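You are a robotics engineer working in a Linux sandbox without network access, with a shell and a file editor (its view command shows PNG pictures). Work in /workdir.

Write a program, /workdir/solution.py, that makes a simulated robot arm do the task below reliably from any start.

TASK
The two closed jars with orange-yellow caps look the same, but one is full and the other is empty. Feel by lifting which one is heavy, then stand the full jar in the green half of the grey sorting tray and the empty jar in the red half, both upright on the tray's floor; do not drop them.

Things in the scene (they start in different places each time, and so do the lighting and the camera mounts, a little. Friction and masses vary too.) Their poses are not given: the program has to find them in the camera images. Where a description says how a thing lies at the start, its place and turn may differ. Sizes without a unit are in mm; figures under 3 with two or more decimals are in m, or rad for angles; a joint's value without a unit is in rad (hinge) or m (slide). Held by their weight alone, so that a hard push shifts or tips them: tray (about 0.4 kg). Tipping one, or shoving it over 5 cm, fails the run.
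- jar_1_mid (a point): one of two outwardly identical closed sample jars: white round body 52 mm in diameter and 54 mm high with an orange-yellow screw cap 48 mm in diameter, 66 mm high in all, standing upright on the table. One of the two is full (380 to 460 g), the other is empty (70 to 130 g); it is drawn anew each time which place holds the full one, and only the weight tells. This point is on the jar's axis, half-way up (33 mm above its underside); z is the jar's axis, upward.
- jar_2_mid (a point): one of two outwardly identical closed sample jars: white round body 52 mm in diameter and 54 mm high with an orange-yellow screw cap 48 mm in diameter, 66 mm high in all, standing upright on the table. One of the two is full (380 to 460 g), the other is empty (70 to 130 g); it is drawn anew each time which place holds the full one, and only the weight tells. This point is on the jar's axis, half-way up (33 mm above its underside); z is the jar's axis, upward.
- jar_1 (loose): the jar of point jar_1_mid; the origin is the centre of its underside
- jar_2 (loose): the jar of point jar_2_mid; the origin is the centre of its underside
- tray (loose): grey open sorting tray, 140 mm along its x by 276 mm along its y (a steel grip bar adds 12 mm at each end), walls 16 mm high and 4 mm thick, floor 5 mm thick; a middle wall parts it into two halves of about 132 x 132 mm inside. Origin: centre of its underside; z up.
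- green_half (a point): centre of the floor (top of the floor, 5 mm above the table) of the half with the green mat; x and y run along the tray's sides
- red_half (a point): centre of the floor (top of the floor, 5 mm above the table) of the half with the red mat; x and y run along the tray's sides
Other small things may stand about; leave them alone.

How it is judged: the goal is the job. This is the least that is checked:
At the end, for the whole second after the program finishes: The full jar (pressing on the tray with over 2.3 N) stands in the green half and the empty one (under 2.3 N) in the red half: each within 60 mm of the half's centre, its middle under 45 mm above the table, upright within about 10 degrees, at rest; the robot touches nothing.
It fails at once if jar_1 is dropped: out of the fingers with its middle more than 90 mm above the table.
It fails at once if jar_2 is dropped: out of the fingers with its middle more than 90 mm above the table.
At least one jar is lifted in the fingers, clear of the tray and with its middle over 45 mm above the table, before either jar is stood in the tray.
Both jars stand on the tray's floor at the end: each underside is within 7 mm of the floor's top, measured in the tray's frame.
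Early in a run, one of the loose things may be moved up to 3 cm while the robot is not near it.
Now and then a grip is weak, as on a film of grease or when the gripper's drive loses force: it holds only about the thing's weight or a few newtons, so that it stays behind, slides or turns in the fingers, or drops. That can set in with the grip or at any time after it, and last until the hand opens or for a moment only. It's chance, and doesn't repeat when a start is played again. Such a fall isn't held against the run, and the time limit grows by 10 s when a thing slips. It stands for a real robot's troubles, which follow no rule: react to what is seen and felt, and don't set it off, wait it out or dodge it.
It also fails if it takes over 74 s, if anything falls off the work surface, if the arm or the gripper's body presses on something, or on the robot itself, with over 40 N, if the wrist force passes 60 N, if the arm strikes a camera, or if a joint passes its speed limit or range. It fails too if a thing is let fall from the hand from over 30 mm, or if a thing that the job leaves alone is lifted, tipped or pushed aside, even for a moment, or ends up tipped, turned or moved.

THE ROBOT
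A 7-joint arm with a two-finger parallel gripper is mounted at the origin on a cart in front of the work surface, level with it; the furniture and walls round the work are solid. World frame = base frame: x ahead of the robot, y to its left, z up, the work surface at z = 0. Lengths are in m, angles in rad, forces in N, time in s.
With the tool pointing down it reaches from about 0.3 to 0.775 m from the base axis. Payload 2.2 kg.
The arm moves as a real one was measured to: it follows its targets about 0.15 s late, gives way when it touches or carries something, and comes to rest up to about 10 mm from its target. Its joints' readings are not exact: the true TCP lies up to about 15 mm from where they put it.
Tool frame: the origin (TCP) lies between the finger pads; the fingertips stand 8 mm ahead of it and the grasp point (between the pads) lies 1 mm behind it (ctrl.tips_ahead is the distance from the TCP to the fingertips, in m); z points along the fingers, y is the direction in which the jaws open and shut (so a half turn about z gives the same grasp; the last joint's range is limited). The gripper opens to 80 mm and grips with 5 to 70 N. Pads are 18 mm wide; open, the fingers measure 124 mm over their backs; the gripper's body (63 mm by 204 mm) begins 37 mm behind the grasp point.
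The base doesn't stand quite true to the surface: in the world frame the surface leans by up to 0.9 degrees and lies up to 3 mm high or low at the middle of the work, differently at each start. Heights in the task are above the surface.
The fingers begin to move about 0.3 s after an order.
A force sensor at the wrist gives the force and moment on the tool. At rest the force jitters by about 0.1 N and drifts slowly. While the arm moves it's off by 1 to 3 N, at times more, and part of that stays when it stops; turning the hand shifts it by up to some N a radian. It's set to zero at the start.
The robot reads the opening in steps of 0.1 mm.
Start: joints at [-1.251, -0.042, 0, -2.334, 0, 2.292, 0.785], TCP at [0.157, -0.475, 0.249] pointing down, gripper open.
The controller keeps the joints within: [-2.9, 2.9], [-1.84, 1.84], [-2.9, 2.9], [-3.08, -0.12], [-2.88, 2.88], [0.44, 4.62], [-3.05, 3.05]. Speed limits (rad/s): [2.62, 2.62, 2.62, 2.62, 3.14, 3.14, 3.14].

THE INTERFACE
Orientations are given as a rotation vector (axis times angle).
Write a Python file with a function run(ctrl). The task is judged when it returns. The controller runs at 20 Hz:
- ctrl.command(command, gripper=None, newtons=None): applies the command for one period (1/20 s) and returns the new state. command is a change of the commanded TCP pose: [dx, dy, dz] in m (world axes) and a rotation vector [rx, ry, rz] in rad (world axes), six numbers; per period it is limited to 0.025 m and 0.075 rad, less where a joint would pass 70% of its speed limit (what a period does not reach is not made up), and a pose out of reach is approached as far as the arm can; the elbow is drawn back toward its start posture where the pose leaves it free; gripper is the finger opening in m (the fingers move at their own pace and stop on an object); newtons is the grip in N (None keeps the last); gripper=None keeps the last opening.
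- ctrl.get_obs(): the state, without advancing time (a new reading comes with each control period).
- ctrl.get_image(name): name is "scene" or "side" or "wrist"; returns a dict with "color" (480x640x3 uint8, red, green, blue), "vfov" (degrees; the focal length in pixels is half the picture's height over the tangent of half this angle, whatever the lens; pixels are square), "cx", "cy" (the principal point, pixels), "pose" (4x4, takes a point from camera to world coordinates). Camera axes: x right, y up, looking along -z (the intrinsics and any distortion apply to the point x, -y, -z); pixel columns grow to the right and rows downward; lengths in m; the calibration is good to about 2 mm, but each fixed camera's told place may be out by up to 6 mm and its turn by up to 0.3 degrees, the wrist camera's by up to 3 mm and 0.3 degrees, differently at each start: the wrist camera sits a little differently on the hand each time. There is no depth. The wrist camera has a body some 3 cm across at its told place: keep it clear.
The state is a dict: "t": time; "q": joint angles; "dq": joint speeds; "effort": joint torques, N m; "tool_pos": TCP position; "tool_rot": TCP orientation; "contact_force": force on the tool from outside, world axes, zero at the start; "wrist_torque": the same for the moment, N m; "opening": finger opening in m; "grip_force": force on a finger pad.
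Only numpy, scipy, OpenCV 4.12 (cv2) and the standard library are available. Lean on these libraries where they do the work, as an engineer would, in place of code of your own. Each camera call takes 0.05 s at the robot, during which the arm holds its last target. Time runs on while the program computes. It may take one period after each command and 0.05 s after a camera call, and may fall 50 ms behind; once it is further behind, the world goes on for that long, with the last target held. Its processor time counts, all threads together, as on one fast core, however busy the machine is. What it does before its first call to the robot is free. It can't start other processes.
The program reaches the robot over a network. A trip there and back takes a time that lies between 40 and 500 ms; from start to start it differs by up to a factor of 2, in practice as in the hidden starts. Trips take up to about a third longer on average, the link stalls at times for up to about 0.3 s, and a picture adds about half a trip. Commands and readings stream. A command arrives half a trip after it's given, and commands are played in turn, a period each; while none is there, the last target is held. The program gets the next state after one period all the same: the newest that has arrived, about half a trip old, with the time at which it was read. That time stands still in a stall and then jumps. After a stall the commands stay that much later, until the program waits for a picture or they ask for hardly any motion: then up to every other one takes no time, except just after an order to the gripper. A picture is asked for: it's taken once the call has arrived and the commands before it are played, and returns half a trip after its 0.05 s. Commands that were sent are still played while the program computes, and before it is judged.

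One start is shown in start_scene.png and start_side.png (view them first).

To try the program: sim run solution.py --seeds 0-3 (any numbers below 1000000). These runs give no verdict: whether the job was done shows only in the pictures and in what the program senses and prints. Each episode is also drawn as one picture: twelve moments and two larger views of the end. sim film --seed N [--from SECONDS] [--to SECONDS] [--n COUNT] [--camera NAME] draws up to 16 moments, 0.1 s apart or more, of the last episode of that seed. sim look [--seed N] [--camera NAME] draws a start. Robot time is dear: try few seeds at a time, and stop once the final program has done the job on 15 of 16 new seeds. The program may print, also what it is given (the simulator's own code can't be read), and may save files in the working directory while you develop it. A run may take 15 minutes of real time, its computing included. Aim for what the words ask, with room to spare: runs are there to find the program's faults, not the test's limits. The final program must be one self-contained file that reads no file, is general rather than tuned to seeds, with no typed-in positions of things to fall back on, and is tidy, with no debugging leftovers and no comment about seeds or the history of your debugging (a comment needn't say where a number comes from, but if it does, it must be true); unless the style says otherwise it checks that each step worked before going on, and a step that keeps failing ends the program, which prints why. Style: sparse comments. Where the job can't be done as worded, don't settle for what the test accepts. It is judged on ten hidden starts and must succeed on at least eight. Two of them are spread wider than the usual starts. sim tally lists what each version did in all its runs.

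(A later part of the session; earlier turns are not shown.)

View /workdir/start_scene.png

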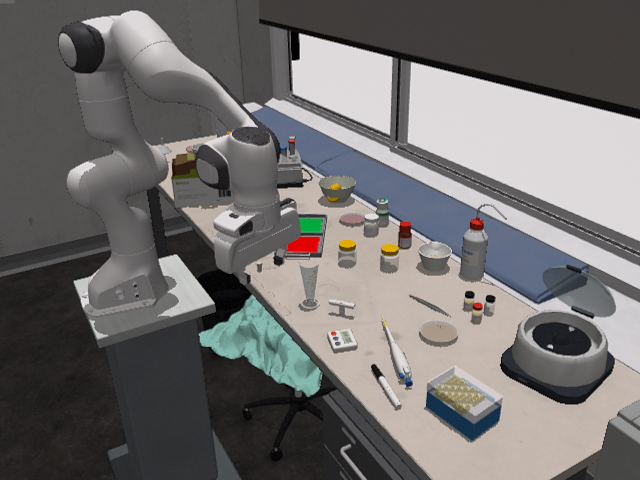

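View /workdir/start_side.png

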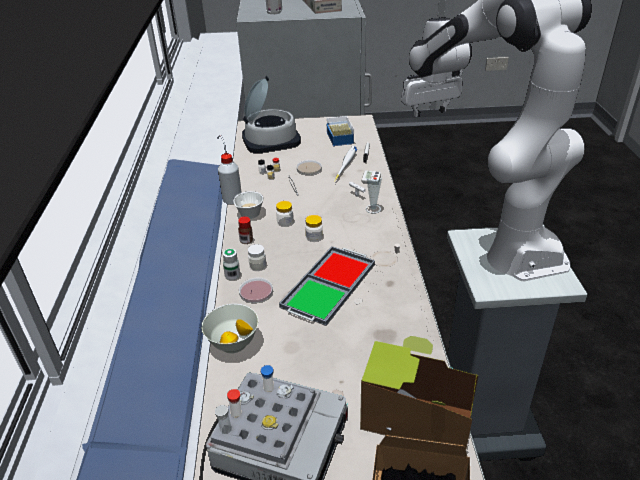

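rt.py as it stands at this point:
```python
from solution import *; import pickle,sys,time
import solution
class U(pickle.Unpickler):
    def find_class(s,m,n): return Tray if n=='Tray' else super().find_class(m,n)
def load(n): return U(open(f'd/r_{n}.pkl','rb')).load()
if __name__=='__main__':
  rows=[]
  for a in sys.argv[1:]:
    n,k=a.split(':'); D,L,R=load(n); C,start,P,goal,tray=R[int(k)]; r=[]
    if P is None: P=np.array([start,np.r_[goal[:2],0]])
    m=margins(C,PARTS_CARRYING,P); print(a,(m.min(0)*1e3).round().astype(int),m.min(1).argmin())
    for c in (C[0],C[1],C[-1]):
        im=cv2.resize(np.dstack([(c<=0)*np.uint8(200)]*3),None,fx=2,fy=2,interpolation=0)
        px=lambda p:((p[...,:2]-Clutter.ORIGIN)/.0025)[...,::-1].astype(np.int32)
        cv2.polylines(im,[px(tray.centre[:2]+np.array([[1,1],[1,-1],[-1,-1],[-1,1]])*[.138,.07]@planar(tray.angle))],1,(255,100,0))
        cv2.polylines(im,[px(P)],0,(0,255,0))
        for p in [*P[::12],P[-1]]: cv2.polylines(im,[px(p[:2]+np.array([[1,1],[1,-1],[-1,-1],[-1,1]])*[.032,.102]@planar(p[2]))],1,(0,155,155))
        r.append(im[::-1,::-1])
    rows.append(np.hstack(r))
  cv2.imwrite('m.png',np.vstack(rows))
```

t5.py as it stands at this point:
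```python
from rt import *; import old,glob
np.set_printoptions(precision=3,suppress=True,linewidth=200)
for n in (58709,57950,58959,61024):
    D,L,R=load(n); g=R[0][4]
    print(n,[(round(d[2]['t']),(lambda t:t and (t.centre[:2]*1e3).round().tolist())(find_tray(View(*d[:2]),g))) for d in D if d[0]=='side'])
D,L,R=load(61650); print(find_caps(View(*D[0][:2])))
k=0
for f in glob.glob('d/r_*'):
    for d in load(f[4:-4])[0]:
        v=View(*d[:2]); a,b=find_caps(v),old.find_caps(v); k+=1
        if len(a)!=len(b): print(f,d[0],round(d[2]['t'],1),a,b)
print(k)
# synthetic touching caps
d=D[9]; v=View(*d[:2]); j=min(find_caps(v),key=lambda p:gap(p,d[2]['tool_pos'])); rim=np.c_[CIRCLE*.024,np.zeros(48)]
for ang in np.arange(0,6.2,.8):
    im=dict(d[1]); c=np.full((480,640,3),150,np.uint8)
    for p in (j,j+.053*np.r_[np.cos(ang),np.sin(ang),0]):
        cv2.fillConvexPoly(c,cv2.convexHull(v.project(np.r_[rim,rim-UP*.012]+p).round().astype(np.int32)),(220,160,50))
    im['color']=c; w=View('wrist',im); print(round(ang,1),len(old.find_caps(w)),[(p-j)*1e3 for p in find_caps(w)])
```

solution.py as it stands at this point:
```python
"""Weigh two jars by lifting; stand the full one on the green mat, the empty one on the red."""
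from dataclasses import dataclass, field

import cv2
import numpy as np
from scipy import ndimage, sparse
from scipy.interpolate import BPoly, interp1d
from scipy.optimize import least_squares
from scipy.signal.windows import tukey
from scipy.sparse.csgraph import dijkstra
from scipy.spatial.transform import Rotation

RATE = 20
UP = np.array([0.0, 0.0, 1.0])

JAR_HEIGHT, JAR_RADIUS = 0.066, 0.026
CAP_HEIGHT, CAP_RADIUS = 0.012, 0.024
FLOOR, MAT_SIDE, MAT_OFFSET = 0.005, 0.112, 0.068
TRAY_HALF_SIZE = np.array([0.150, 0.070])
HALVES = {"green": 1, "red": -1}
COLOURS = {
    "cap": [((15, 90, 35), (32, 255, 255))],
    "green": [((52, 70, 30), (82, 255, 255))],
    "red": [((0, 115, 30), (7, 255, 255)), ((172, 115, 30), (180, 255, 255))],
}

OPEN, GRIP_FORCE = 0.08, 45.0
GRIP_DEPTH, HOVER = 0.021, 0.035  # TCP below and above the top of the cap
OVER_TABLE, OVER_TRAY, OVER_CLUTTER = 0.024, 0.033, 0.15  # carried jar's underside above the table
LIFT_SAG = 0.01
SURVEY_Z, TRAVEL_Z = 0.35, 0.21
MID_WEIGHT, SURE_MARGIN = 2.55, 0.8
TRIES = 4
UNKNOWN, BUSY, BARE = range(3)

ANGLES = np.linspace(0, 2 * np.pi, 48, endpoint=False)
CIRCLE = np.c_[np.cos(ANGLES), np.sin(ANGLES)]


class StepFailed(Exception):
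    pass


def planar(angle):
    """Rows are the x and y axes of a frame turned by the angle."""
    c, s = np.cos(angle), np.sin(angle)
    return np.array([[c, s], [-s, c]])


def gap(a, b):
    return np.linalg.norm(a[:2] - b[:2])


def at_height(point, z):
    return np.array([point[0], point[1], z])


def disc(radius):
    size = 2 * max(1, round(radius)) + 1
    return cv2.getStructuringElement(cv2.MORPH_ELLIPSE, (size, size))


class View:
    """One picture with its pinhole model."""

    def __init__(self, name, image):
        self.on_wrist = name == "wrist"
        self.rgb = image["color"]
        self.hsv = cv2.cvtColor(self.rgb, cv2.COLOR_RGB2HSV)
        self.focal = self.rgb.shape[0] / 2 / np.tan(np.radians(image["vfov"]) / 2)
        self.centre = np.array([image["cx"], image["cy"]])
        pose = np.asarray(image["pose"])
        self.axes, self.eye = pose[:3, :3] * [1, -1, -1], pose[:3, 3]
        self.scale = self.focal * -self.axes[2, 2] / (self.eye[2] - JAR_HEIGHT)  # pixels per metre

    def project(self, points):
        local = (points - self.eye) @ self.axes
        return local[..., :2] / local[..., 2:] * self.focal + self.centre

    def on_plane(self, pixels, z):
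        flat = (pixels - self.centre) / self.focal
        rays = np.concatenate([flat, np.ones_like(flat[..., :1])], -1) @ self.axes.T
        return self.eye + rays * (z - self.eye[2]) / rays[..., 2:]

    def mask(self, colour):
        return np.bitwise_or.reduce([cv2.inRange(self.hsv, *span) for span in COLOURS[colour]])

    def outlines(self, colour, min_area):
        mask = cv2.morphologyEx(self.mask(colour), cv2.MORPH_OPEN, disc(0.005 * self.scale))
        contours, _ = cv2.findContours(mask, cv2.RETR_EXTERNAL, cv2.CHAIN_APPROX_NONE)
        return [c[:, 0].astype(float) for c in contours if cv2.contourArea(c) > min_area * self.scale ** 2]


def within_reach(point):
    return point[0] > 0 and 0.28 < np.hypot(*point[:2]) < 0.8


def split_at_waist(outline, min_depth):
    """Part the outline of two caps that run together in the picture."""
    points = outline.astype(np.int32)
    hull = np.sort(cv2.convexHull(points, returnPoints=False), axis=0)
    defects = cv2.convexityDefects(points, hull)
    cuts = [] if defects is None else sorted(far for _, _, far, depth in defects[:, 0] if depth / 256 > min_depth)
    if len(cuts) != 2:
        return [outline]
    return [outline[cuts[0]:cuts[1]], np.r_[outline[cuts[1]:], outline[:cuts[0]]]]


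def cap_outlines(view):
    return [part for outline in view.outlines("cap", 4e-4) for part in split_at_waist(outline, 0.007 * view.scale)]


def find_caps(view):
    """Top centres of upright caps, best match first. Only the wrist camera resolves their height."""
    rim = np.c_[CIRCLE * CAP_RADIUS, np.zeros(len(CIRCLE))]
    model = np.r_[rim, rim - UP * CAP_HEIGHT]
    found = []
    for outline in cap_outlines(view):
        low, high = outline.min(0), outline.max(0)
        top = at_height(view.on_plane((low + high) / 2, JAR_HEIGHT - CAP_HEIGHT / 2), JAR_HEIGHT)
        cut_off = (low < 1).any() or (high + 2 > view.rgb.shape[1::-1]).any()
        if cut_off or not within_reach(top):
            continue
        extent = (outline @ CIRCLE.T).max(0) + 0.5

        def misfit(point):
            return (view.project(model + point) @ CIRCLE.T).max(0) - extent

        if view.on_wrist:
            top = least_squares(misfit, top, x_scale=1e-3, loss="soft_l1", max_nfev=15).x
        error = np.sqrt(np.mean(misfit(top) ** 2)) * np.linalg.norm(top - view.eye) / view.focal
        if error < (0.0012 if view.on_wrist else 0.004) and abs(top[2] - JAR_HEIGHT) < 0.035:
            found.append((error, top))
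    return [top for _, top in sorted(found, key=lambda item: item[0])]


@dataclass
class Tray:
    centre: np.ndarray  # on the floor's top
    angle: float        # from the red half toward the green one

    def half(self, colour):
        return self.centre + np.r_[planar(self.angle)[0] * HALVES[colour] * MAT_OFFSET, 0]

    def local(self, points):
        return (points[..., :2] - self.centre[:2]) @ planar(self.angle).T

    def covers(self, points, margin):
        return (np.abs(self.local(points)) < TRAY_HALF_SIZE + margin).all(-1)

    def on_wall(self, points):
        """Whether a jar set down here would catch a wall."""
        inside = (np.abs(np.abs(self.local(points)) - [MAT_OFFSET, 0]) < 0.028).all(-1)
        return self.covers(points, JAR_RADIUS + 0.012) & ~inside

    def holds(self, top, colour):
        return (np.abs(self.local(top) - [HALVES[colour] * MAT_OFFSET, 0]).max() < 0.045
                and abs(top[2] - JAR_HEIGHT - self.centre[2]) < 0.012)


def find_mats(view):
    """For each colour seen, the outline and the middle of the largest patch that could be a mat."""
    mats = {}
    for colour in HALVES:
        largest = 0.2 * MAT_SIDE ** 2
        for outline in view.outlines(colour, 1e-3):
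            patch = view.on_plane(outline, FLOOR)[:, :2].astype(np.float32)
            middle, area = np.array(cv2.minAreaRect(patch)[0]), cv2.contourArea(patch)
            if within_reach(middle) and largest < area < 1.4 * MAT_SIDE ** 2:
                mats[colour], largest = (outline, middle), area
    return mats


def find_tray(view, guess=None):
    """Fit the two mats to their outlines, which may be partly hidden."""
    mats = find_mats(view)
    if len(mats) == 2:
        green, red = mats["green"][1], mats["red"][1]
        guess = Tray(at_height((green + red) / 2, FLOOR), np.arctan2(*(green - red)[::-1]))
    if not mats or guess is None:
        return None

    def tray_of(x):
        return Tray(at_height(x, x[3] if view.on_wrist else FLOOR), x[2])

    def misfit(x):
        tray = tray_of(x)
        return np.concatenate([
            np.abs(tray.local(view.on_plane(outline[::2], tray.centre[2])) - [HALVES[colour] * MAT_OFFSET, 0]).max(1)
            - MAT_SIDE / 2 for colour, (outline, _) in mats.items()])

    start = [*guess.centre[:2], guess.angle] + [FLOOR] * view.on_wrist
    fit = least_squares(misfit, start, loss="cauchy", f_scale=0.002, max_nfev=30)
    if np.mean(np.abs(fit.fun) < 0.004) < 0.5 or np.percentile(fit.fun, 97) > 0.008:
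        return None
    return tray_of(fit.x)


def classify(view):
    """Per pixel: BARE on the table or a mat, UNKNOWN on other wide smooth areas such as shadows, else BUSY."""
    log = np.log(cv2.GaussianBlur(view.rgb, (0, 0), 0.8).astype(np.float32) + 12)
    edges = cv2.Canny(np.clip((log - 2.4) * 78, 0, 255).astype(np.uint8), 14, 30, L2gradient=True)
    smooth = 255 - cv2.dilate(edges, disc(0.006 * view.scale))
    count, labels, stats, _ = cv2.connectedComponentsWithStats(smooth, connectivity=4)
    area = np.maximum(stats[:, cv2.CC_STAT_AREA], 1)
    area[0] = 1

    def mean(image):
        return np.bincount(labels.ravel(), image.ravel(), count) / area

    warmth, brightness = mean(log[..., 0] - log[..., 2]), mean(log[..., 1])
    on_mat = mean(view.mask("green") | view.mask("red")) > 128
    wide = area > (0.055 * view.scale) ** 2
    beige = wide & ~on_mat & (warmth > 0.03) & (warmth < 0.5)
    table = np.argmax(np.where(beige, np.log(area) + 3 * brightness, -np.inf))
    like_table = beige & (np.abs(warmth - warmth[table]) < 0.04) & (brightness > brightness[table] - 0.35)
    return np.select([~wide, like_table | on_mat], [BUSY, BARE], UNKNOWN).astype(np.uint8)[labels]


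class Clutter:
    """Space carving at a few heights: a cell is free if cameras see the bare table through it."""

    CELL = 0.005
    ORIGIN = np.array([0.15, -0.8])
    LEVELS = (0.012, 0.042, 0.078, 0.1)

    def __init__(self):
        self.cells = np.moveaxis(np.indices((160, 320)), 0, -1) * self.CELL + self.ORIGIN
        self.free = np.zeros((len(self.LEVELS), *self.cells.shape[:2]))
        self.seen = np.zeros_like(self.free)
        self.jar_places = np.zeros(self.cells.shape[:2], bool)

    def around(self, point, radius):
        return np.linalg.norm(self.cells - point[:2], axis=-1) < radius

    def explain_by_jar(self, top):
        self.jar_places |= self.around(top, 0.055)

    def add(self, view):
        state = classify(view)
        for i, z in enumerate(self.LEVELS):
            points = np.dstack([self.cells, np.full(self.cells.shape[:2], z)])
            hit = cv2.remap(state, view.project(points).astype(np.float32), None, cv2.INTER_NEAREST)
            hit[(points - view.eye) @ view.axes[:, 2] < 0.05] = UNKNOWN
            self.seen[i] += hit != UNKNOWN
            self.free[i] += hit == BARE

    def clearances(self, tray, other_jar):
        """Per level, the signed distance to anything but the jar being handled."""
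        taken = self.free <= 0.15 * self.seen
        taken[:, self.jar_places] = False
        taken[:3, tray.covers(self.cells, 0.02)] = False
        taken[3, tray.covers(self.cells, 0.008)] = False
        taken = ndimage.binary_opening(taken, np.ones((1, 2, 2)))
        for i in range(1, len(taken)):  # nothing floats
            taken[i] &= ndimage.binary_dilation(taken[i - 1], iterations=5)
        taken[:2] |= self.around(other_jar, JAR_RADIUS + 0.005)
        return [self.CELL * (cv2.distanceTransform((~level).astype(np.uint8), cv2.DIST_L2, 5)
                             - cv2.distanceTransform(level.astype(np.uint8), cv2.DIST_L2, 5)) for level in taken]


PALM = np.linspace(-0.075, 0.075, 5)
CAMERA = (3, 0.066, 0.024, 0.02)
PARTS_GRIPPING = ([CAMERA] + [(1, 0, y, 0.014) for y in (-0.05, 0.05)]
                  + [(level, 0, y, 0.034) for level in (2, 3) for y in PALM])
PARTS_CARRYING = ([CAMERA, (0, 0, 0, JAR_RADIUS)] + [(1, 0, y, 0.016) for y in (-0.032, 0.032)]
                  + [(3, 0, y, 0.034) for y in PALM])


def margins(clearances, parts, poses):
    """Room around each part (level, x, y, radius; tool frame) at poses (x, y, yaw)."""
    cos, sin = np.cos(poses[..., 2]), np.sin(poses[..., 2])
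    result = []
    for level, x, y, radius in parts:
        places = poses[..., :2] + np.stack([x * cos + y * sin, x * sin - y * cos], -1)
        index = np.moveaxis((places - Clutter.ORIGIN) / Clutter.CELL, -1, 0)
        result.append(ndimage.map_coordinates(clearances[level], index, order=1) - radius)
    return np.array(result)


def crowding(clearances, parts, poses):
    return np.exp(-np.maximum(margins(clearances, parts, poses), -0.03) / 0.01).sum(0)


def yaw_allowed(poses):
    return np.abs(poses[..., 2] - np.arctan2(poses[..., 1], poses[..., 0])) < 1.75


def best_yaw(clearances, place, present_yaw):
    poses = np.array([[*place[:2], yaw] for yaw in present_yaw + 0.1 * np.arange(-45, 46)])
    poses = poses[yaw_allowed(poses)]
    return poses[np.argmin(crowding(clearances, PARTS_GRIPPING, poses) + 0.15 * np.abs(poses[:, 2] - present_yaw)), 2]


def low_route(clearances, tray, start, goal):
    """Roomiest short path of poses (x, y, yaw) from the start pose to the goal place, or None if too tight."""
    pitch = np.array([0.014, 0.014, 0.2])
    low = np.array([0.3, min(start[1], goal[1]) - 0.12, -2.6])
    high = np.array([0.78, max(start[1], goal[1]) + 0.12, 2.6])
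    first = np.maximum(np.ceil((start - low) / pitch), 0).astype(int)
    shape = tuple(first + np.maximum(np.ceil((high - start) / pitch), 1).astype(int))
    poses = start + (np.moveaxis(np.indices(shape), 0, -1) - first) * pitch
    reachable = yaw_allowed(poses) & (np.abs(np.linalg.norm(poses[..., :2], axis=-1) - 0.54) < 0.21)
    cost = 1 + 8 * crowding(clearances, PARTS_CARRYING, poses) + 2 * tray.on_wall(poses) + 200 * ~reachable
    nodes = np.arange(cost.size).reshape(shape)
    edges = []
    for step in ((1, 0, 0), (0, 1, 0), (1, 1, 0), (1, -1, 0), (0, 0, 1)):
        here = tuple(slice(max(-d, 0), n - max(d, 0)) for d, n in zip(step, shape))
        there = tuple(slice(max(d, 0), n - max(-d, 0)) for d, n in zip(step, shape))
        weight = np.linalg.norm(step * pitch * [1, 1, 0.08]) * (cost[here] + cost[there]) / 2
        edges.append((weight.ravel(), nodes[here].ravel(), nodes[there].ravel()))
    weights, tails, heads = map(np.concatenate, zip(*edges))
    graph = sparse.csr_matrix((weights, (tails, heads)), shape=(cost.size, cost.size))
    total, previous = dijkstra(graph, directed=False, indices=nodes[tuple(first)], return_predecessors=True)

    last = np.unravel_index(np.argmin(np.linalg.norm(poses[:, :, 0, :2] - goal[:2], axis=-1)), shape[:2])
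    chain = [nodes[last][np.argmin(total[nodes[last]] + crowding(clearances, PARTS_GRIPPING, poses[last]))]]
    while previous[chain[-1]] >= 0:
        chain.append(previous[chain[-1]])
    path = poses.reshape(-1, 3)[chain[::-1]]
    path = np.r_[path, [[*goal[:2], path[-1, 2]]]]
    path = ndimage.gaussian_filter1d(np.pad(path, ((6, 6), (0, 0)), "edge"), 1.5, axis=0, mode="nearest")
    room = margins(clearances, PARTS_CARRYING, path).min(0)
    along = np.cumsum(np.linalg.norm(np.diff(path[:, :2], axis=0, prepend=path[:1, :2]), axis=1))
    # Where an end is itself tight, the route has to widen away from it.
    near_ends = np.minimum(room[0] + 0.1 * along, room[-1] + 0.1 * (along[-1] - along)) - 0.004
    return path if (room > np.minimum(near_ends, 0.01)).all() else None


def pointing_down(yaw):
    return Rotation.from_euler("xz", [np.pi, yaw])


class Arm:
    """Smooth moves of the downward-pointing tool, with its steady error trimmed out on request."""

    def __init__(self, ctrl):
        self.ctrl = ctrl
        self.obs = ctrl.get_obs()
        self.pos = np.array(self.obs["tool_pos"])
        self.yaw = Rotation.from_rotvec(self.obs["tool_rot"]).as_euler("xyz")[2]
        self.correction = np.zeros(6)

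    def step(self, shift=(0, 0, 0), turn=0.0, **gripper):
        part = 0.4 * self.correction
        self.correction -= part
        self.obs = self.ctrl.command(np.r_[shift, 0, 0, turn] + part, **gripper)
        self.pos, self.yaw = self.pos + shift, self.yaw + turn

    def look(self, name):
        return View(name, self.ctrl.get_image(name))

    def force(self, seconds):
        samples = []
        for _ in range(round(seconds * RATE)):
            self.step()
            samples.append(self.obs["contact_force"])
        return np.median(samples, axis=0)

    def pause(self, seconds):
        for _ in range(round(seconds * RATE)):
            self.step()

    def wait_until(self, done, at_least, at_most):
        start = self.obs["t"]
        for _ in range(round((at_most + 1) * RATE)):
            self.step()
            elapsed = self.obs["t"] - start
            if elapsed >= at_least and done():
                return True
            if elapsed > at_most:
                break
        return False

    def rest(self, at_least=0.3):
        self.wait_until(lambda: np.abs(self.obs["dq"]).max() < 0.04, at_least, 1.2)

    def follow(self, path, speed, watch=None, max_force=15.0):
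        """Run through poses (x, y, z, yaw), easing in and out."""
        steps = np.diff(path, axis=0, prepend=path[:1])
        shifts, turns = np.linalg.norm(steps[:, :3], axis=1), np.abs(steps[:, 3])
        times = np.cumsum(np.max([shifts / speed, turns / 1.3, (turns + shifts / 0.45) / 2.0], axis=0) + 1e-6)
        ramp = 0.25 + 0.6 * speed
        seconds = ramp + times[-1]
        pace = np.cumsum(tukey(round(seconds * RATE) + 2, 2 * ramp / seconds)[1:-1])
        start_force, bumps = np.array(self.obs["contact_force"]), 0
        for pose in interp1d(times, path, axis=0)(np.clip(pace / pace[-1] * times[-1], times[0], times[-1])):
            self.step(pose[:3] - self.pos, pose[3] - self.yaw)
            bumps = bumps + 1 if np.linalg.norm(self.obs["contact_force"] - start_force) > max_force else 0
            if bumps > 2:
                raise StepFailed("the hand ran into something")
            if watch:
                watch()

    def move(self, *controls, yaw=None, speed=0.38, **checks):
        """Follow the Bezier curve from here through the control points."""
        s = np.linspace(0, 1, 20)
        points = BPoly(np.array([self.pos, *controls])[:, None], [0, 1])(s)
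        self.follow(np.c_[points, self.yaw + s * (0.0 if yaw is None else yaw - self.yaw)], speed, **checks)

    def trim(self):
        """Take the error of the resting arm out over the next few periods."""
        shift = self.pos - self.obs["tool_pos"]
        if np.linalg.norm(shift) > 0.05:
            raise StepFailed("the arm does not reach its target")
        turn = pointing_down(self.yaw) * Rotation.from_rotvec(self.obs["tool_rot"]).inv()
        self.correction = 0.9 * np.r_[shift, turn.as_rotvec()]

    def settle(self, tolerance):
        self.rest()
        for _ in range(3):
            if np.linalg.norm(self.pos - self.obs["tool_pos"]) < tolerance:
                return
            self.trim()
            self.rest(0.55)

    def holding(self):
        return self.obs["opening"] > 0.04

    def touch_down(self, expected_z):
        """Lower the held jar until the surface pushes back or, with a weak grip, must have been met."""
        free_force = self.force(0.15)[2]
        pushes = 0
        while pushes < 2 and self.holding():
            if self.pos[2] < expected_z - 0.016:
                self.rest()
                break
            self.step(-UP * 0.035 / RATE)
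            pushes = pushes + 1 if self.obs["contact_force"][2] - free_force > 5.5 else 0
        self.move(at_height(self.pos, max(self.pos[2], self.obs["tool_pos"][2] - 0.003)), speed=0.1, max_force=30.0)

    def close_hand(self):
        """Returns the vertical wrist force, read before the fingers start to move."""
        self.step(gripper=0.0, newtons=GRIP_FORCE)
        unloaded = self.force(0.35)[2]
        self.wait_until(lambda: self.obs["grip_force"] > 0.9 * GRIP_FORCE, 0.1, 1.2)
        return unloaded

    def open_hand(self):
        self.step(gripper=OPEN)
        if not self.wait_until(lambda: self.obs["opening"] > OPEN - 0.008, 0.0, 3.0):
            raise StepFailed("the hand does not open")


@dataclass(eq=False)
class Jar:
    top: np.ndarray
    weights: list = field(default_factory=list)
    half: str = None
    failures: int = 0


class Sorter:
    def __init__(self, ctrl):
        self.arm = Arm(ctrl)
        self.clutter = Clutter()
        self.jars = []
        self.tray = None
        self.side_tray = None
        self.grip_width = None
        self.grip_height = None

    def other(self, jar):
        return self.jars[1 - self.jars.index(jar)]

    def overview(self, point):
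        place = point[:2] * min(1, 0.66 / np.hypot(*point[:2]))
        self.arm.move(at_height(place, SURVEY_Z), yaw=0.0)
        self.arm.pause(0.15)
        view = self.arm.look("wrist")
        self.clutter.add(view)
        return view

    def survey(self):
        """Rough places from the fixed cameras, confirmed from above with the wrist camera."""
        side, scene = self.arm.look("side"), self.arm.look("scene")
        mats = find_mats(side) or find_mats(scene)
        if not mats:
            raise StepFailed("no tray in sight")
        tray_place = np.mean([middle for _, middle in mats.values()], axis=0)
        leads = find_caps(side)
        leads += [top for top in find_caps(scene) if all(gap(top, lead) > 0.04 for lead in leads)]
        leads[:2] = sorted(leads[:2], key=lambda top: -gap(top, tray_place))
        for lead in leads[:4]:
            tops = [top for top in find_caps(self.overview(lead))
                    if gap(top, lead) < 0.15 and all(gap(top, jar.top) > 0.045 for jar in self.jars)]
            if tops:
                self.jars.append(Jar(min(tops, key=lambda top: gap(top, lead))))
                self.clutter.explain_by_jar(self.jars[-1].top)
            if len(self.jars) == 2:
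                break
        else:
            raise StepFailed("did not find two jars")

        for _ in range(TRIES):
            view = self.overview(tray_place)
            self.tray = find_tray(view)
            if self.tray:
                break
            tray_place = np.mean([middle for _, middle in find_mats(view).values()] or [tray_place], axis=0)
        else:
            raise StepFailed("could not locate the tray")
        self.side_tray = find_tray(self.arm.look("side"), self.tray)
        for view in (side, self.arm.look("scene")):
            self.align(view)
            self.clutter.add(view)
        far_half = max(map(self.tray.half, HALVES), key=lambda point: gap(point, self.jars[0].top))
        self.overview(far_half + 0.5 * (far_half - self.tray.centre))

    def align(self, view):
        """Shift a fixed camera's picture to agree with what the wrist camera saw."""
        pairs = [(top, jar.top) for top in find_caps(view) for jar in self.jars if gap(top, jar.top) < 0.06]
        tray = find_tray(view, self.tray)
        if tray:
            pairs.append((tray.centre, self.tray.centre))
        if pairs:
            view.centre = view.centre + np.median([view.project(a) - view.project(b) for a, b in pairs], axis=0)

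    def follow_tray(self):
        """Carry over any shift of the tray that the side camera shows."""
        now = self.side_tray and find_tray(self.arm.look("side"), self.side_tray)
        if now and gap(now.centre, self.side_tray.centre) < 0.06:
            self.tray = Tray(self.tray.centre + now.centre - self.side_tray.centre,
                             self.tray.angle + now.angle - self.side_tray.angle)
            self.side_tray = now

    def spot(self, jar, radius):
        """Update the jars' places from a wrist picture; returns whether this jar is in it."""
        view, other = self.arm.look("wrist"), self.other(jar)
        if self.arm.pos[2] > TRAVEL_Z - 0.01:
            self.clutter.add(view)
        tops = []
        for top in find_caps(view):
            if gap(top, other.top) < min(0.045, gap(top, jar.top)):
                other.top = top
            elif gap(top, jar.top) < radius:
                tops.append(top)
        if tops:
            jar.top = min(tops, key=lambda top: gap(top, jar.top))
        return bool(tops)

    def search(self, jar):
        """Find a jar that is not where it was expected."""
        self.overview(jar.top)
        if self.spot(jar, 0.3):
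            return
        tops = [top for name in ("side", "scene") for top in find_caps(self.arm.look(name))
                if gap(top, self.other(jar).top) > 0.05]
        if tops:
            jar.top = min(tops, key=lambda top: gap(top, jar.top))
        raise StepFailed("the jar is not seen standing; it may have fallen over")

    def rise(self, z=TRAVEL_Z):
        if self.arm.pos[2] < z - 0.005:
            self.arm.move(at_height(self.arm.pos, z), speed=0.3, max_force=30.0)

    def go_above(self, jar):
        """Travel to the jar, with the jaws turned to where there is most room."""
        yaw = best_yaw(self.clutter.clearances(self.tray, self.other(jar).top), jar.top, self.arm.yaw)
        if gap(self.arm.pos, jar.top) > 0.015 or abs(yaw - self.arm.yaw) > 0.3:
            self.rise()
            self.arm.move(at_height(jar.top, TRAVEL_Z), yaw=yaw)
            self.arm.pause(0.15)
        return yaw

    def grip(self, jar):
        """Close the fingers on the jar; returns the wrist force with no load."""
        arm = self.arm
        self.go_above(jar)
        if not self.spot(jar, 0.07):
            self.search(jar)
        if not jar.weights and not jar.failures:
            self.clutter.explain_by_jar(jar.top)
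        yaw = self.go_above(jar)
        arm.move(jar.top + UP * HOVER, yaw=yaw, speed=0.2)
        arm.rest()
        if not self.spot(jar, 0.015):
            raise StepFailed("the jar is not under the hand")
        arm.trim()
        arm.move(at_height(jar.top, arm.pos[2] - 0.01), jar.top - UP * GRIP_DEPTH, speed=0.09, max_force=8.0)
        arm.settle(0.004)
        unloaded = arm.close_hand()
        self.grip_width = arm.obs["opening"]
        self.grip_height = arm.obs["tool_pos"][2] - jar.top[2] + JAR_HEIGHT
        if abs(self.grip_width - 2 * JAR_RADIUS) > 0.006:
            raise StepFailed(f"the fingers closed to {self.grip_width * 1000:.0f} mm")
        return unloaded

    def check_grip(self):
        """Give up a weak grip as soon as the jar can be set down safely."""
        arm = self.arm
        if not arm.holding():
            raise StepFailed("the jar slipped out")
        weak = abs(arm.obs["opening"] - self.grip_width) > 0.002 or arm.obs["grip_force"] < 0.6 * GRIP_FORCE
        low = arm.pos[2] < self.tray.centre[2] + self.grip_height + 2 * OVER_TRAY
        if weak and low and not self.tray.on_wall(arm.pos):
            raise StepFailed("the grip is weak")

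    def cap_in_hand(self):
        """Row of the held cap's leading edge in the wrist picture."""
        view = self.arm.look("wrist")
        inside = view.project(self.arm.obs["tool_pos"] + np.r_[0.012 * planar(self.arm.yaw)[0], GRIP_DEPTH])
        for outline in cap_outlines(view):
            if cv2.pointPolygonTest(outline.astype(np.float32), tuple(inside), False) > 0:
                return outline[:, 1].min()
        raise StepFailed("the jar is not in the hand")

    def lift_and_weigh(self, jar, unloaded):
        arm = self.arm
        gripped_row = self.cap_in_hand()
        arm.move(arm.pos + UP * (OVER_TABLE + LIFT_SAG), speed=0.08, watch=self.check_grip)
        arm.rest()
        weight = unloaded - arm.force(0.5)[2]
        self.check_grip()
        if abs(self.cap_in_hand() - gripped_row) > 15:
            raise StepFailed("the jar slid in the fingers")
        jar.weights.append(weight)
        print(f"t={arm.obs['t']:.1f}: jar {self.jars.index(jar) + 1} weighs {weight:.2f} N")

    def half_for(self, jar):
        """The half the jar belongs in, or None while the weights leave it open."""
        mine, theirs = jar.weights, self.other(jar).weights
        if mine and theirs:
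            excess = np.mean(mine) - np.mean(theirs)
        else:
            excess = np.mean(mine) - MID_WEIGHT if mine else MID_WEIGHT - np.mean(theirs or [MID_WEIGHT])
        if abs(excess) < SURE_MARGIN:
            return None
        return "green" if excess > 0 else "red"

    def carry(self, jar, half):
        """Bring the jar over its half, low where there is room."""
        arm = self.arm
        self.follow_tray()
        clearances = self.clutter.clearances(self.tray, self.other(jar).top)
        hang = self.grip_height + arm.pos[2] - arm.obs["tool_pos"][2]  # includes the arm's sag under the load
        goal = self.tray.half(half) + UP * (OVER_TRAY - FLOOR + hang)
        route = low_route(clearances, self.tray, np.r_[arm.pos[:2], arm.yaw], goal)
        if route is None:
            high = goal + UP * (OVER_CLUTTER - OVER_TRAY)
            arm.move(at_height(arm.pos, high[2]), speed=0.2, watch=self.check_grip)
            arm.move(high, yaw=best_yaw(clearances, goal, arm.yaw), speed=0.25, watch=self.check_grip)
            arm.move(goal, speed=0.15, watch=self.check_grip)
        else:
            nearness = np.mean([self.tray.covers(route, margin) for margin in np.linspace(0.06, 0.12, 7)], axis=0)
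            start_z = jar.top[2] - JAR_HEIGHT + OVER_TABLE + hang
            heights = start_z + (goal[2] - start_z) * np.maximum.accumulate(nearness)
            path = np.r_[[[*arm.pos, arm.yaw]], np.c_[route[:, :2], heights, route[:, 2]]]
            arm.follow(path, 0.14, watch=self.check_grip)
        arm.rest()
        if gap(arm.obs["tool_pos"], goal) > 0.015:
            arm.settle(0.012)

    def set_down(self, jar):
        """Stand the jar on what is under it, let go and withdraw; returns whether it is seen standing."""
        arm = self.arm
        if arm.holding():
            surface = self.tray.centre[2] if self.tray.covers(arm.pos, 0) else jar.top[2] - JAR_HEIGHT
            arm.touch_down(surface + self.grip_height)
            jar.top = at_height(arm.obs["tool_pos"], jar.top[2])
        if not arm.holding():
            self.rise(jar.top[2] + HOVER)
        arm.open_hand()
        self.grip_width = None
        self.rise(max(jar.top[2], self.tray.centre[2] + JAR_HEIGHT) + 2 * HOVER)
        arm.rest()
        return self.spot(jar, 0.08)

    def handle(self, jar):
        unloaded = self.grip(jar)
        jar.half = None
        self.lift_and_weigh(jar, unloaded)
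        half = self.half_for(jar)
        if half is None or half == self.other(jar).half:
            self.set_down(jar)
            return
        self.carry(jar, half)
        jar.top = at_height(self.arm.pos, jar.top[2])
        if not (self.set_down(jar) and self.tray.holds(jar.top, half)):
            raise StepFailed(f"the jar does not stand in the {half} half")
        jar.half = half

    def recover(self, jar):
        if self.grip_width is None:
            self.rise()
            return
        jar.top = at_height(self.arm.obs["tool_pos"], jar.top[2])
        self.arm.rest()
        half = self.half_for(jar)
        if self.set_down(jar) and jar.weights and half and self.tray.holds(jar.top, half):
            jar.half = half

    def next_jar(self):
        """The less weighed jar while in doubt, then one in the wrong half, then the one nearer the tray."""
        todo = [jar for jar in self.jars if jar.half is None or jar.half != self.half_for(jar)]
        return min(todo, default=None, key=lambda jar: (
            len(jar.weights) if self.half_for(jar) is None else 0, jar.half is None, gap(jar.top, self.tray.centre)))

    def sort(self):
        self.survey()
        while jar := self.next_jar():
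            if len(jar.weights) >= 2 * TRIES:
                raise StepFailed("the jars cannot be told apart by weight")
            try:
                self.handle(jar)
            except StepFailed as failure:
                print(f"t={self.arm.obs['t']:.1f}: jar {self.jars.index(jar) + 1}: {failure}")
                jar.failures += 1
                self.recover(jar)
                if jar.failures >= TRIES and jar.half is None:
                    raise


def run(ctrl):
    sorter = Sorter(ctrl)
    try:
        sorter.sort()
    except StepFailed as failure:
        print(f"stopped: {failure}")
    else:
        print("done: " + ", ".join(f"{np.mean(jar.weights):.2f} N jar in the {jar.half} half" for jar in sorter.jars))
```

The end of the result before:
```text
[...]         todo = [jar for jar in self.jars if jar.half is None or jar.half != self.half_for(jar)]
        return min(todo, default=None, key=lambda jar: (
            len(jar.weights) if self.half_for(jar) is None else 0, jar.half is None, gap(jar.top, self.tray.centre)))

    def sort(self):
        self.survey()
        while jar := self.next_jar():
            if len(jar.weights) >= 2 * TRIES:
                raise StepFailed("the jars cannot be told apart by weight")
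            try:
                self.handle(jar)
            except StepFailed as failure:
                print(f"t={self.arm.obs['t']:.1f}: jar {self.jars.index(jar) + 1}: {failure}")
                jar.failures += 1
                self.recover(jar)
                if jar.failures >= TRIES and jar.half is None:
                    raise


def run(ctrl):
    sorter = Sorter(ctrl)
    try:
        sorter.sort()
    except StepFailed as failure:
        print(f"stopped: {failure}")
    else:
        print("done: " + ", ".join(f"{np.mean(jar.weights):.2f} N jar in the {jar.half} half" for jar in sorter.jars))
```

```bash
cd /workdir; cp solution.py old.py; cat > e6.py <<'E'
exec(open('ed.py').read())
between("    beige = wide & ~on_mat","    return np.select",'''    pixels = np.moveaxis(np.indices(labels.shape)[::-1, ::8, ::8], 0, -1)
    votes = np.bincount(labels[::8, ::8][within_reach(view.on_plane(pixels, 0.0))], minlength=count)
    table = np.argmax(votes * (wide & ~on_mat) * np.exp(3 * brightness))
    like_table = (np.abs(warmth - warmth[table]) < 0.04) & (brightness > brightness[table] - 0.35)
''')
between("def within_reach","def split_at",'''def within_reach(points):
    radius = np.linalg.norm(points[..., :2], axis=-1)
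    return (points[..., 0] > 0.2) & (radius > 0.28) & (radius < 0.8)


''')
rep("min(1, 0.66 /","min(1, 0.69 /")
rep("in leads[:4]:","in 2 * leads[:4]:")
rep("gap(top, lead) < 0.15 and","gap(top, lead) < 0.25 and")
rep("so" if False else "    def cap_in_hand","    def cap_in_hand")
save()
E
python3 e6.py; cat > t5.py <<'E'
from rt import *; import old,glob
k=0;T=[]
for f in glob.glob('d/r_*'):
    for d in load(f[4:-4])[0]:
        if d[0]=='wrist' and d[2]['tool_pos'][2]<.19 or d[0]!='wrist' and d[2]['t']>9: continue
        v=View(*d[:2]); a,b=classify(v)==2,old.classify(v)==2; k+=1
        if (a!=b).mean()>.01:
            print(f,d[0],round(d[2]['t'],1),a.mean().round(2),b.mean().round(2)); T.append(np.hstack([(v.rgb[...,::-1]*(1-.6*(~m)[...,None]*[1,1,0])).astype(np.uint8)[::2,::2] for m in(a,b)]))
        assert len(find_caps(v))<=len(old.find_caps(v)) and find_mats(v).keys()==old.find_mats(v).keys()
print(k)
if T: cv2.imwrite('m.png',np.vstack(T[:7]))
E
python3 t5.py
```

```text
d/r_60931.pkl side 0.1 0.0 0.1
d/r_60931.pkl scene 0.5 0.0 0.12
d/r_60931.pkl wrist 2.6 0.0 0.48
d/r_60931.pkl wrist 3.8 0.01 0.43
d/r_60931.pkl wrist 5.9 0.05 0.34
d/r_60931.pkl side 6.1 0.0 0.09
d/r_60931.pkl scene 6.3 0.0 0.13
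d/r_60931.pkl wrist 8.6 0.0 0.41
d/r_60931.pkl wrist 26.0 0.0 0.36
d/r_61434.pkl side 0.1 0.0 0.1
d/r_61434.pkl scene 0.2 0.0 0.12
d/r_61434.pkl wrist 2.0 0.0 0.48
d/r_61434.pkl wrist 4.0 0.04 0.48
d/r_61434.pkl wrist 5.5 0.04 0.33
d/r_61434.pkl side 5.6 0.0 0.09
d/r_61434.pkl scene 5.7 0.0 0.13
d/r_61434.pkl wrist 7.3 0.0 0.46
d/r_61434.pkl wrist 23.5 0.0 0.41
d/r_56481.pkl side 0.1 0.0 0.09
d/r_56481.pkl scene 0.3 0.0 0.12
d/r_56481.pkl wrist 2.2 0.0 0.48
d/r_56481.pkl wrist 3.7 0.03 0.43
d/r_56481.pkl wrist 5.3 0.03 0.38
d/r_56481.pkl side 5.5 0.0 0.07
d/r_56481.pkl scene 5.7 0.0 0.13
d/r_56481.pkl wrist 7.5 0.0 0.44
d/r_56481.pkl wrist 30.6 0.0 0.5
d/r_61644.pkl side 0.1 0.0 0.09
d/r_61644.pkl scene 0.3 0.0 0.12
d/r_61644.pkl wrist 2.2 0.01 0.43
d/r_61644.pkl wrist 3.6 0.03 0.34
d/r_61644.pkl wrist 5.2 0.04 0.5
d/r_61644.pkl side 5.4 0.0 0.08
d/r_61644.pkl scene 5.5 0.0 0.13
d/r_61644.pkl wrist 6.6 0.04 0.41
d/r_61644.pkl wrist 8.7 0.0 0.37
d/r_61644.pkl wrist 21.3 0.04 0.47
d/r_61644.pkl wrist 35.8 0.0 0.37
d/r_61644.pkl wrist 53.2 0.06 0.43
d/r_61644.pkl wrist 54.4 0.03 0.46
d/r_61644.pkl wrist 54.5 0.03 0.47
d/r_61644.pkl wrist 56.1 0.06 0.36
d/r_61644.pkl wrist 57.2 0.02 0.47
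d/r_61644.pkl wrist 57.4 0.02 0.46
d/r_61644.pkl wrist 57.8 0.02 0.47
d/r_61644.pkl wrist 58.6 0.02 0.47
d/r_61644.pkl wrist 58.8 0.02 0.46
d/r_61024.pkl side 0.1 0.0 0.09
d/r_61024.pkl scene 0.3 0.0 0.12
d/r_61024.pkl wrist 2.2 0.02 0.51
d/r_61024.pkl wrist 3.6 0.04 0.48
d/r_61024.pkl wrist 4.9 0.03 0.45
d/r_61024.pkl side 5.0 0.0 0.08
d/r_61024.pkl scene 5.2 0.0 0.13
d/r_61024.pkl wrist 6.3 0.05 0.39
d/r_61024.pkl wrist 8.3 0.04 0.47
d/r_61024.pkl wrist 19.5 0.0 0.58
d/r_61024.pkl wrist 34.5 0.0 0.5
d/r_58959.pkl side 0.2 0.0 0.07
d/r_58959.pkl scene 0.4 0.0 0.12
d/r_58959.pkl wrist 2.7 0.0 0.52
d/r_58959.pkl wrist 3.8 0.0 0.51
d/r_58959.pkl wrist 5.8 0.05 0.52
d/r_58959.pkl side 6.0 0.0 0.08
d/r_58959.pkl scene 6.2 0.0 0.14
d/r_58959.pkl wrist 7.4 0.05 0.45
d/r_58959.pkl wrist 9.7 0.0 0.63
d/r_58959.pkl wrist 27.1 0.0 0.56
d/r_57985.pkl side 0.1 0.01 0.09
d/r_57985.pkl scene 0.3 0.0 0.1
d/r_57985.pkl wrist 2.1 0.0 0.52
d/r_57985.pkl wrist 4.2 0.06 0.52
d/r_57985.pkl wrist 5.6 0.05 0.42
d/r_57985.pkl side 5.8 0.01 0.08
d/r_57985.pkl scene 6.0 0.0 0.11
d/r_57985.pkl wrist 7.0 0.05 0.37
d/r_57985.pkl wrist 8.7 0.0 0.6
d/r_57985.pkl wrist 20.6 0.11 0.62
d/r_57985.pkl wrist 21.8 0.06 0.52
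d/r_57985.pkl wrist 21.9 0.06 0.53
d/r_57985.pkl wrist 22.5 0.06 0.53
d/r_57985.pkl wrist 23.3 0.06 0.52
d/r_57985.pkl wrist 23.5 0.06 0.52
d/r_57985.pkl wrist 24.0 0.06 0.52
d/r_57985.pkl wrist 24.8 0.06 0.52
d/r_57985.pkl wrist 25.0 0.06 0.52
d/r_58075.pkl side 0.1 0.0 0.09
d/r_58075.pkl scene 0.4 0.0 0.12
d/r_58075.pkl wrist 3.5 0.0 0.51
d/r_58075.pkl wrist 6.7 0.04 0.53
d/r_58075.pkl wrist 9.2 0.04 0.47
d/r_58075.pkl wrist 12.3 0.0 0.32
d/r_58075.pkl wrist 29.0 0.03 0.32
d/r_58075.pkl wrist 33.6 0.0 0.47
d/r_58075.pkl wrist 34.6 0.0 0.46
d/r_58075.pkl wrist 56.7 0.0 0.4
d/r_61650.pkl side 0.1 0.0 0.1
d/r_61650.pkl scene 0.2 0.0 0.12
d/r_61650.pkl wrist 2.2 0.02 0.51
d/r_61650.pkl wrist 3.2 0.03 0.47
d/r_61650.pkl wrist 4.7 0.04 0.45
d/r_61650.pkl side 4.9 0.0 0.08
d/r_61650.pkl scene 5.0 0.0 0.13
d/r_61650.pkl wrist 6.1 0.03 0.36
d/r_61650.pkl wrist 8.1 0.0 0.44
d/r_61650.pkl wrist 22.8 0.0 0.48
d/r_61650.pkl wrist 34.8 0.06 0.39
d/r_61650.pkl wrist 49.9 0.0 0.51
d/r_60543.pkl side 0.1 0.01 0.09
d/r_60543.pkl scene 0.3 0.0 0.12
d/r_60543.pkl wrist 2.5 0.0 0.48
d/r_60543.pkl wrist 3.5 0.01 0.45
d/r_60543.pkl wrist 5.3 0.05 0.49
d/r_60543.pkl side 5.4 0.0 0.1
d/r_60543.pkl scene 5.5 0.0 0.14
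d/r_60543.pkl wrist 6.7 0.04 0.4
d/r_60543.pkl wrist 8.6 0.0 0.48
d/r_60543.pkl wrist 28.4 0.04 0.49
d/r_60543.pkl wrist 29.6 0.05 0.53
d/r_60543.pkl wrist 29.8 0.05 0.53
d/r_60543.pkl wrist 31.4 0.09 0.35
d/r_60543.pkl wrist 32.6 0.05 0.39
d/r_60543.pkl wrist 32.9 0.05 0.4
d/r_61089.pkl side 0.1 0.0 0.1
d/r_61089.pkl scene 0.4 0.0 0.12
d/r_61089.pkl wrist 3.4 0.0 0.51
d/r_61089.pkl wrist 6.4 0.03 0.52
d/r_61089.pkl wrist 9.2 0.04 0.41
d/r_61089.pkl wrist 11.9 0.0 0.57
d/r_61089.pkl wrist 29.1 0.0 0.56
d/r_61089.pkl wrist 33.1 0.0 0.5
d/r_61089.pkl wrist 38.1 0.0 0.46
d/r_61089.pkl wrist 63.1 0.0 0.35
d/r_61217.pkl side 0.1 0.0 0.09
d/r_61217.pkl scene 0.3 0.0 0.12
d/r_61217.pkl wrist 2.5 0.0 0.5
d/r_61217.pkl wrist 3.8 0.02 0.52
d/r_61217.pkl wrist 5.6 0.04 0.41
d/r_61217.pkl side 5.8 0.0 0.09
d/r_61217.pkl scene 6.0 0.0 0.13
d/r_61217.pkl wrist 7.0 0.05 0.38
d/r_61217.pkl wrist 9.2 0.0 0.5
d/r_61217.pkl wrist 29.1 0.0 0.5
d/r_59442.pkl side 0.1 0.0 0.1
d/r_59442.pkl scene 0.3 0.0 0.12
d/r_59442.pkl wrist 2.3 0.0 0.52
d/r_59442.pkl wrist 3.9 0.02 0.57
d/r_59442.pkl wrist 5.5 0.05 0.47
d/r_59442.pkl side 5.6 0.0 0.07
d/r_59442.pkl scene 5.8 0.0 0.13
d/r_59442.pkl wrist 7.6 0.0 0.68
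d/r_59442.pkl wrist 25.7 0.0 0.47
d/r_58709.pkl side 0.1 0.0 0.1
d/r_58709.pkl scene 0.3 0.0 0.12
d/r_58709.pkl wrist 2.3 0.0 0.52
d/r_58709.pkl wrist 3.6 0.0 0.41
d/r_58709.pkl wrist 5.6 0.06 0.46
d/r_58709.pkl side 5.7 0.0 0.08
d/r_58709.pkl scene 5.9 0.0 0.13
d/r_58709.pkl wrist 7.1 0.05 0.36
d/r_58709.pkl wrist 9.5 0.0 0.46
d/r_58709.pkl wrist 21.8 0.0 0.56
d/r_58709.pkl wrist 38.8 0.0 0.6
d/r_57247.pkl side 0.1 0.0 0.1
d/r_57247.pkl scene 0.3 0.0 0.12
d/r_57247.pkl wrist 2.2 0.0 0.46
d/r_57247.pkl wrist 3.7 0.03 0.47
d/r_57247.pkl wrist 5.3 0.02 0.52
d/r_57247.pkl side 5.5 0.0 0.09
d/r_57247.pkl scene 5.7 0.0 0.13
d/r_57247.pkl wrist 6.7 0.04 0.47
d/r_57247.pkl wrist 8.7 0.0 0.42
d/r_57247.pkl wrist 19.8 0.05 0.5
d/r_57247.pkl wrist 21.0 0.04 0.5
d/r_57247.pkl wrist 21.2 0.04 0.5
d/r_57247.pkl wrist 22.9 0.1 0.55
d/r_57247.pkl wrist 24.1 0.05 0.57
d/r_57247.pkl wrist 24.3 0.05 0.56
d/r_57247.pkl wrist 24.8 0.05 0.56
d/r_57247.pkl wrist 25.7 0.05 0.56
d/r_57247.pkl wrist 25.9 0.05 0.56
d/r_59620.pkl side 0.1 0.01 0.09
d/r_59620.pkl scene 0.3 0.0 0.12
d/r_59620.pkl wrist 2.2 0.0 0.44
d/r_59620.pkl wrist 3.5 0.03 0.47
d/r_59620.pkl wrist 5.3 0.02 0.41
d/r_59620.pkl side 5.5 0.0 0.07
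d/r_59620.pkl scene 5.6 0.0 0.13
d/r_59620.pkl wrist 7.4 0.0 0.41
d/r_59620.pkl wrist 21.9 0.0 0.43
d/r_57950.pkl side 0.3 0.0 0.09
d/r_57950.pkl scene 0.5 0.0 0.12
d/r_57950.pkl wrist 2.8 0.0 0.48
d/r_57950.pkl wrist 3.9 0.01 0.47
d/r_57950.pkl wrist 5.9 0.04 0.44
d/r_57950.pkl side 6.0 0.0 0.07
d/r_57950.pkl scene 6.3 0.0 0.12
d/r_57950.pkl wrist 7.4 0.04 0.33
d/r_57950.pkl wrist 9.9 0.0 0.48
d/r_57950.pkl wrist 22.7 0.0 0.46
d/r_57950.pkl wrist 39.8 0.0 0.48
d/r_57950.pkl wrist 51.2 0.0 0.55
d/r_60633.pkl side 0.2 0.0 0.08
d/r_60633.pkl scene 0.3 0.0 0.12
d/r_60633.pkl wrist 2.4 0.01 0.45
d/r_60633.pkl wrist 3.8 0.03 0.34
d/r_60633.pkl wrist 5.3 0.04 0.39
d/r_60633.pkl side 5.5 0.0 0.07
d/r_60633.pkl scene 5.7 0.0 0.13
d/r_60633.pkl wrist 6.8 0.05 0.34
d/r_60633.pkl wrist 8.6 0.04 0.34
d/r_60633.pkl wrist 25.2 0.0 0.41
d/r_57516.pkl side 0.1 0.0 0.09
d/r_57516.pkl scene 0.3 0.0 0.12
d/r_57516.pkl wrist 2.4 0.0 0.45
d/r_57516.pkl wrist 4.3 0.04 0.39
d/r_57516.pkl wrist 5.7 0.0 0.37
d/r_57516.pkl side 6.0 0.0 0.07
d/r_57516.pkl scene 6.2 0.0 0.13
d/r_57516.pkl wrist 7.7 0.04 0.36
d/r_57516.pkl wrist 22.6 0.0 0.38
d/r_59327.pkl side 0.1 0.0 0.1
d/r_59327.pkl scene 0.4 0.0 0.12
d/r_59327.pkl wrist 2.4 0.0 0.53
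d/r_59327.pkl wrist 3.6 0.0 0.45
d/r_59327.pkl wrist 5.8 0.03 0.37
d/r_59327.pkl side 6.0 0.0 0.07
d/r_59327.pkl scene 6.2 0.0 0.13
d/r_59327.pkl wrist 7.3 0.06 0.33
d/r_59327.pkl wrist 9.7 0.0 0.43
d/r_59327.pkl wrist 23.1 0.0 0.48
d/r_59327.pkl wrist 40.5 0.0 0.59
d/r_59327.pkl wrist 55.9 0.0 0.34
d/r_59327.pkl wrist 57.3 0.01 0.37
d/r_59327.pkl wrist 57.5 0.01 0.36
d/r_59327.pkl wrist 59.3 0.0 0.33
d/r_59327.pkl wrist 60.7 0.01 0.36
d/r_59327.pkl wrist 60.9 0.01 0.36
d/r_59327.pkl wrist 62.7 0.0 0.33
d/r_59327.pkl wrist 64.1 0.01 0.36
d/r_59327.pkl wrist 64.3 0.01 0.36
d/r_60042.pkl side 0.2 0.0 0.09
d/r_60042.pkl scene 0.4 0.0 0.11
d/r_60042.pkl wrist 2.3 0.0 0.51
d/r_60042.pkl wrist 4.0 0.05 0.46
d/r_60042.pkl wrist 5.6 0.05 0.35
d/r_60042.pkl side 5.8 0.0 0.07
d/r_60042.pkl scene 5.9 0.0 0.11
d/r_60042.pkl wrist 7.6 0.0 0.35
d/r_60042.pkl wrist 23.0 0.0 0.41
d/r_60947.pkl side 0.1 0.01 0.1
d/r_60947.pkl scene 0.3 0.0 0.12
d/r_60947.pkl wrist 2.5 0.01 0.54
d/r_60947.pkl wrist 4.1 0.05 0.47
d/r_60947.pkl wrist 5.6 0.05 0.42
d/r_60947.pkl side 5.7 0.01 0.08
d/r_60947.pkl scene 5.9 0.0 0.13
d/r_60947.pkl wrist 7.6 0.03 0.55
d/r_60947.pkl wrist 23.0 0.0 0.41
259
/workdir/solution.py:217: RuntimeWarning: overflow encountered in exp
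  table = np.argmax(votes * (wide & ~on_mat) * np.exp(3 * brightness))
/workdir/solution.py:217: RuntimeWarning: invalid value encountered in multiply
  table = np.argmax(votes * (wide & ~on_mat) * np.exp(3 * brightness))
```

```bash
cd /workdir; cat > e7.py <<'E'
exec(open('ed.py').read())
rep("    area[0] = 1\n","")
rep("    wide = area > (0.055 * view.scale) ** 2\n","    wide = (area > (0.055 * view.scale) ** 2) & (np.arange(count) > 0)\n")
save()
E
python3 e7.py; python3 t5.py | tail -20
```

```text
d/r_61644.pkl wrist 35.8 0.43 0.37
d/r_60543.pkl side 0.1 0.1 0.09
d/r_60543.pkl side 5.4 0.08 0.1
259
```

View /workdir/m.png

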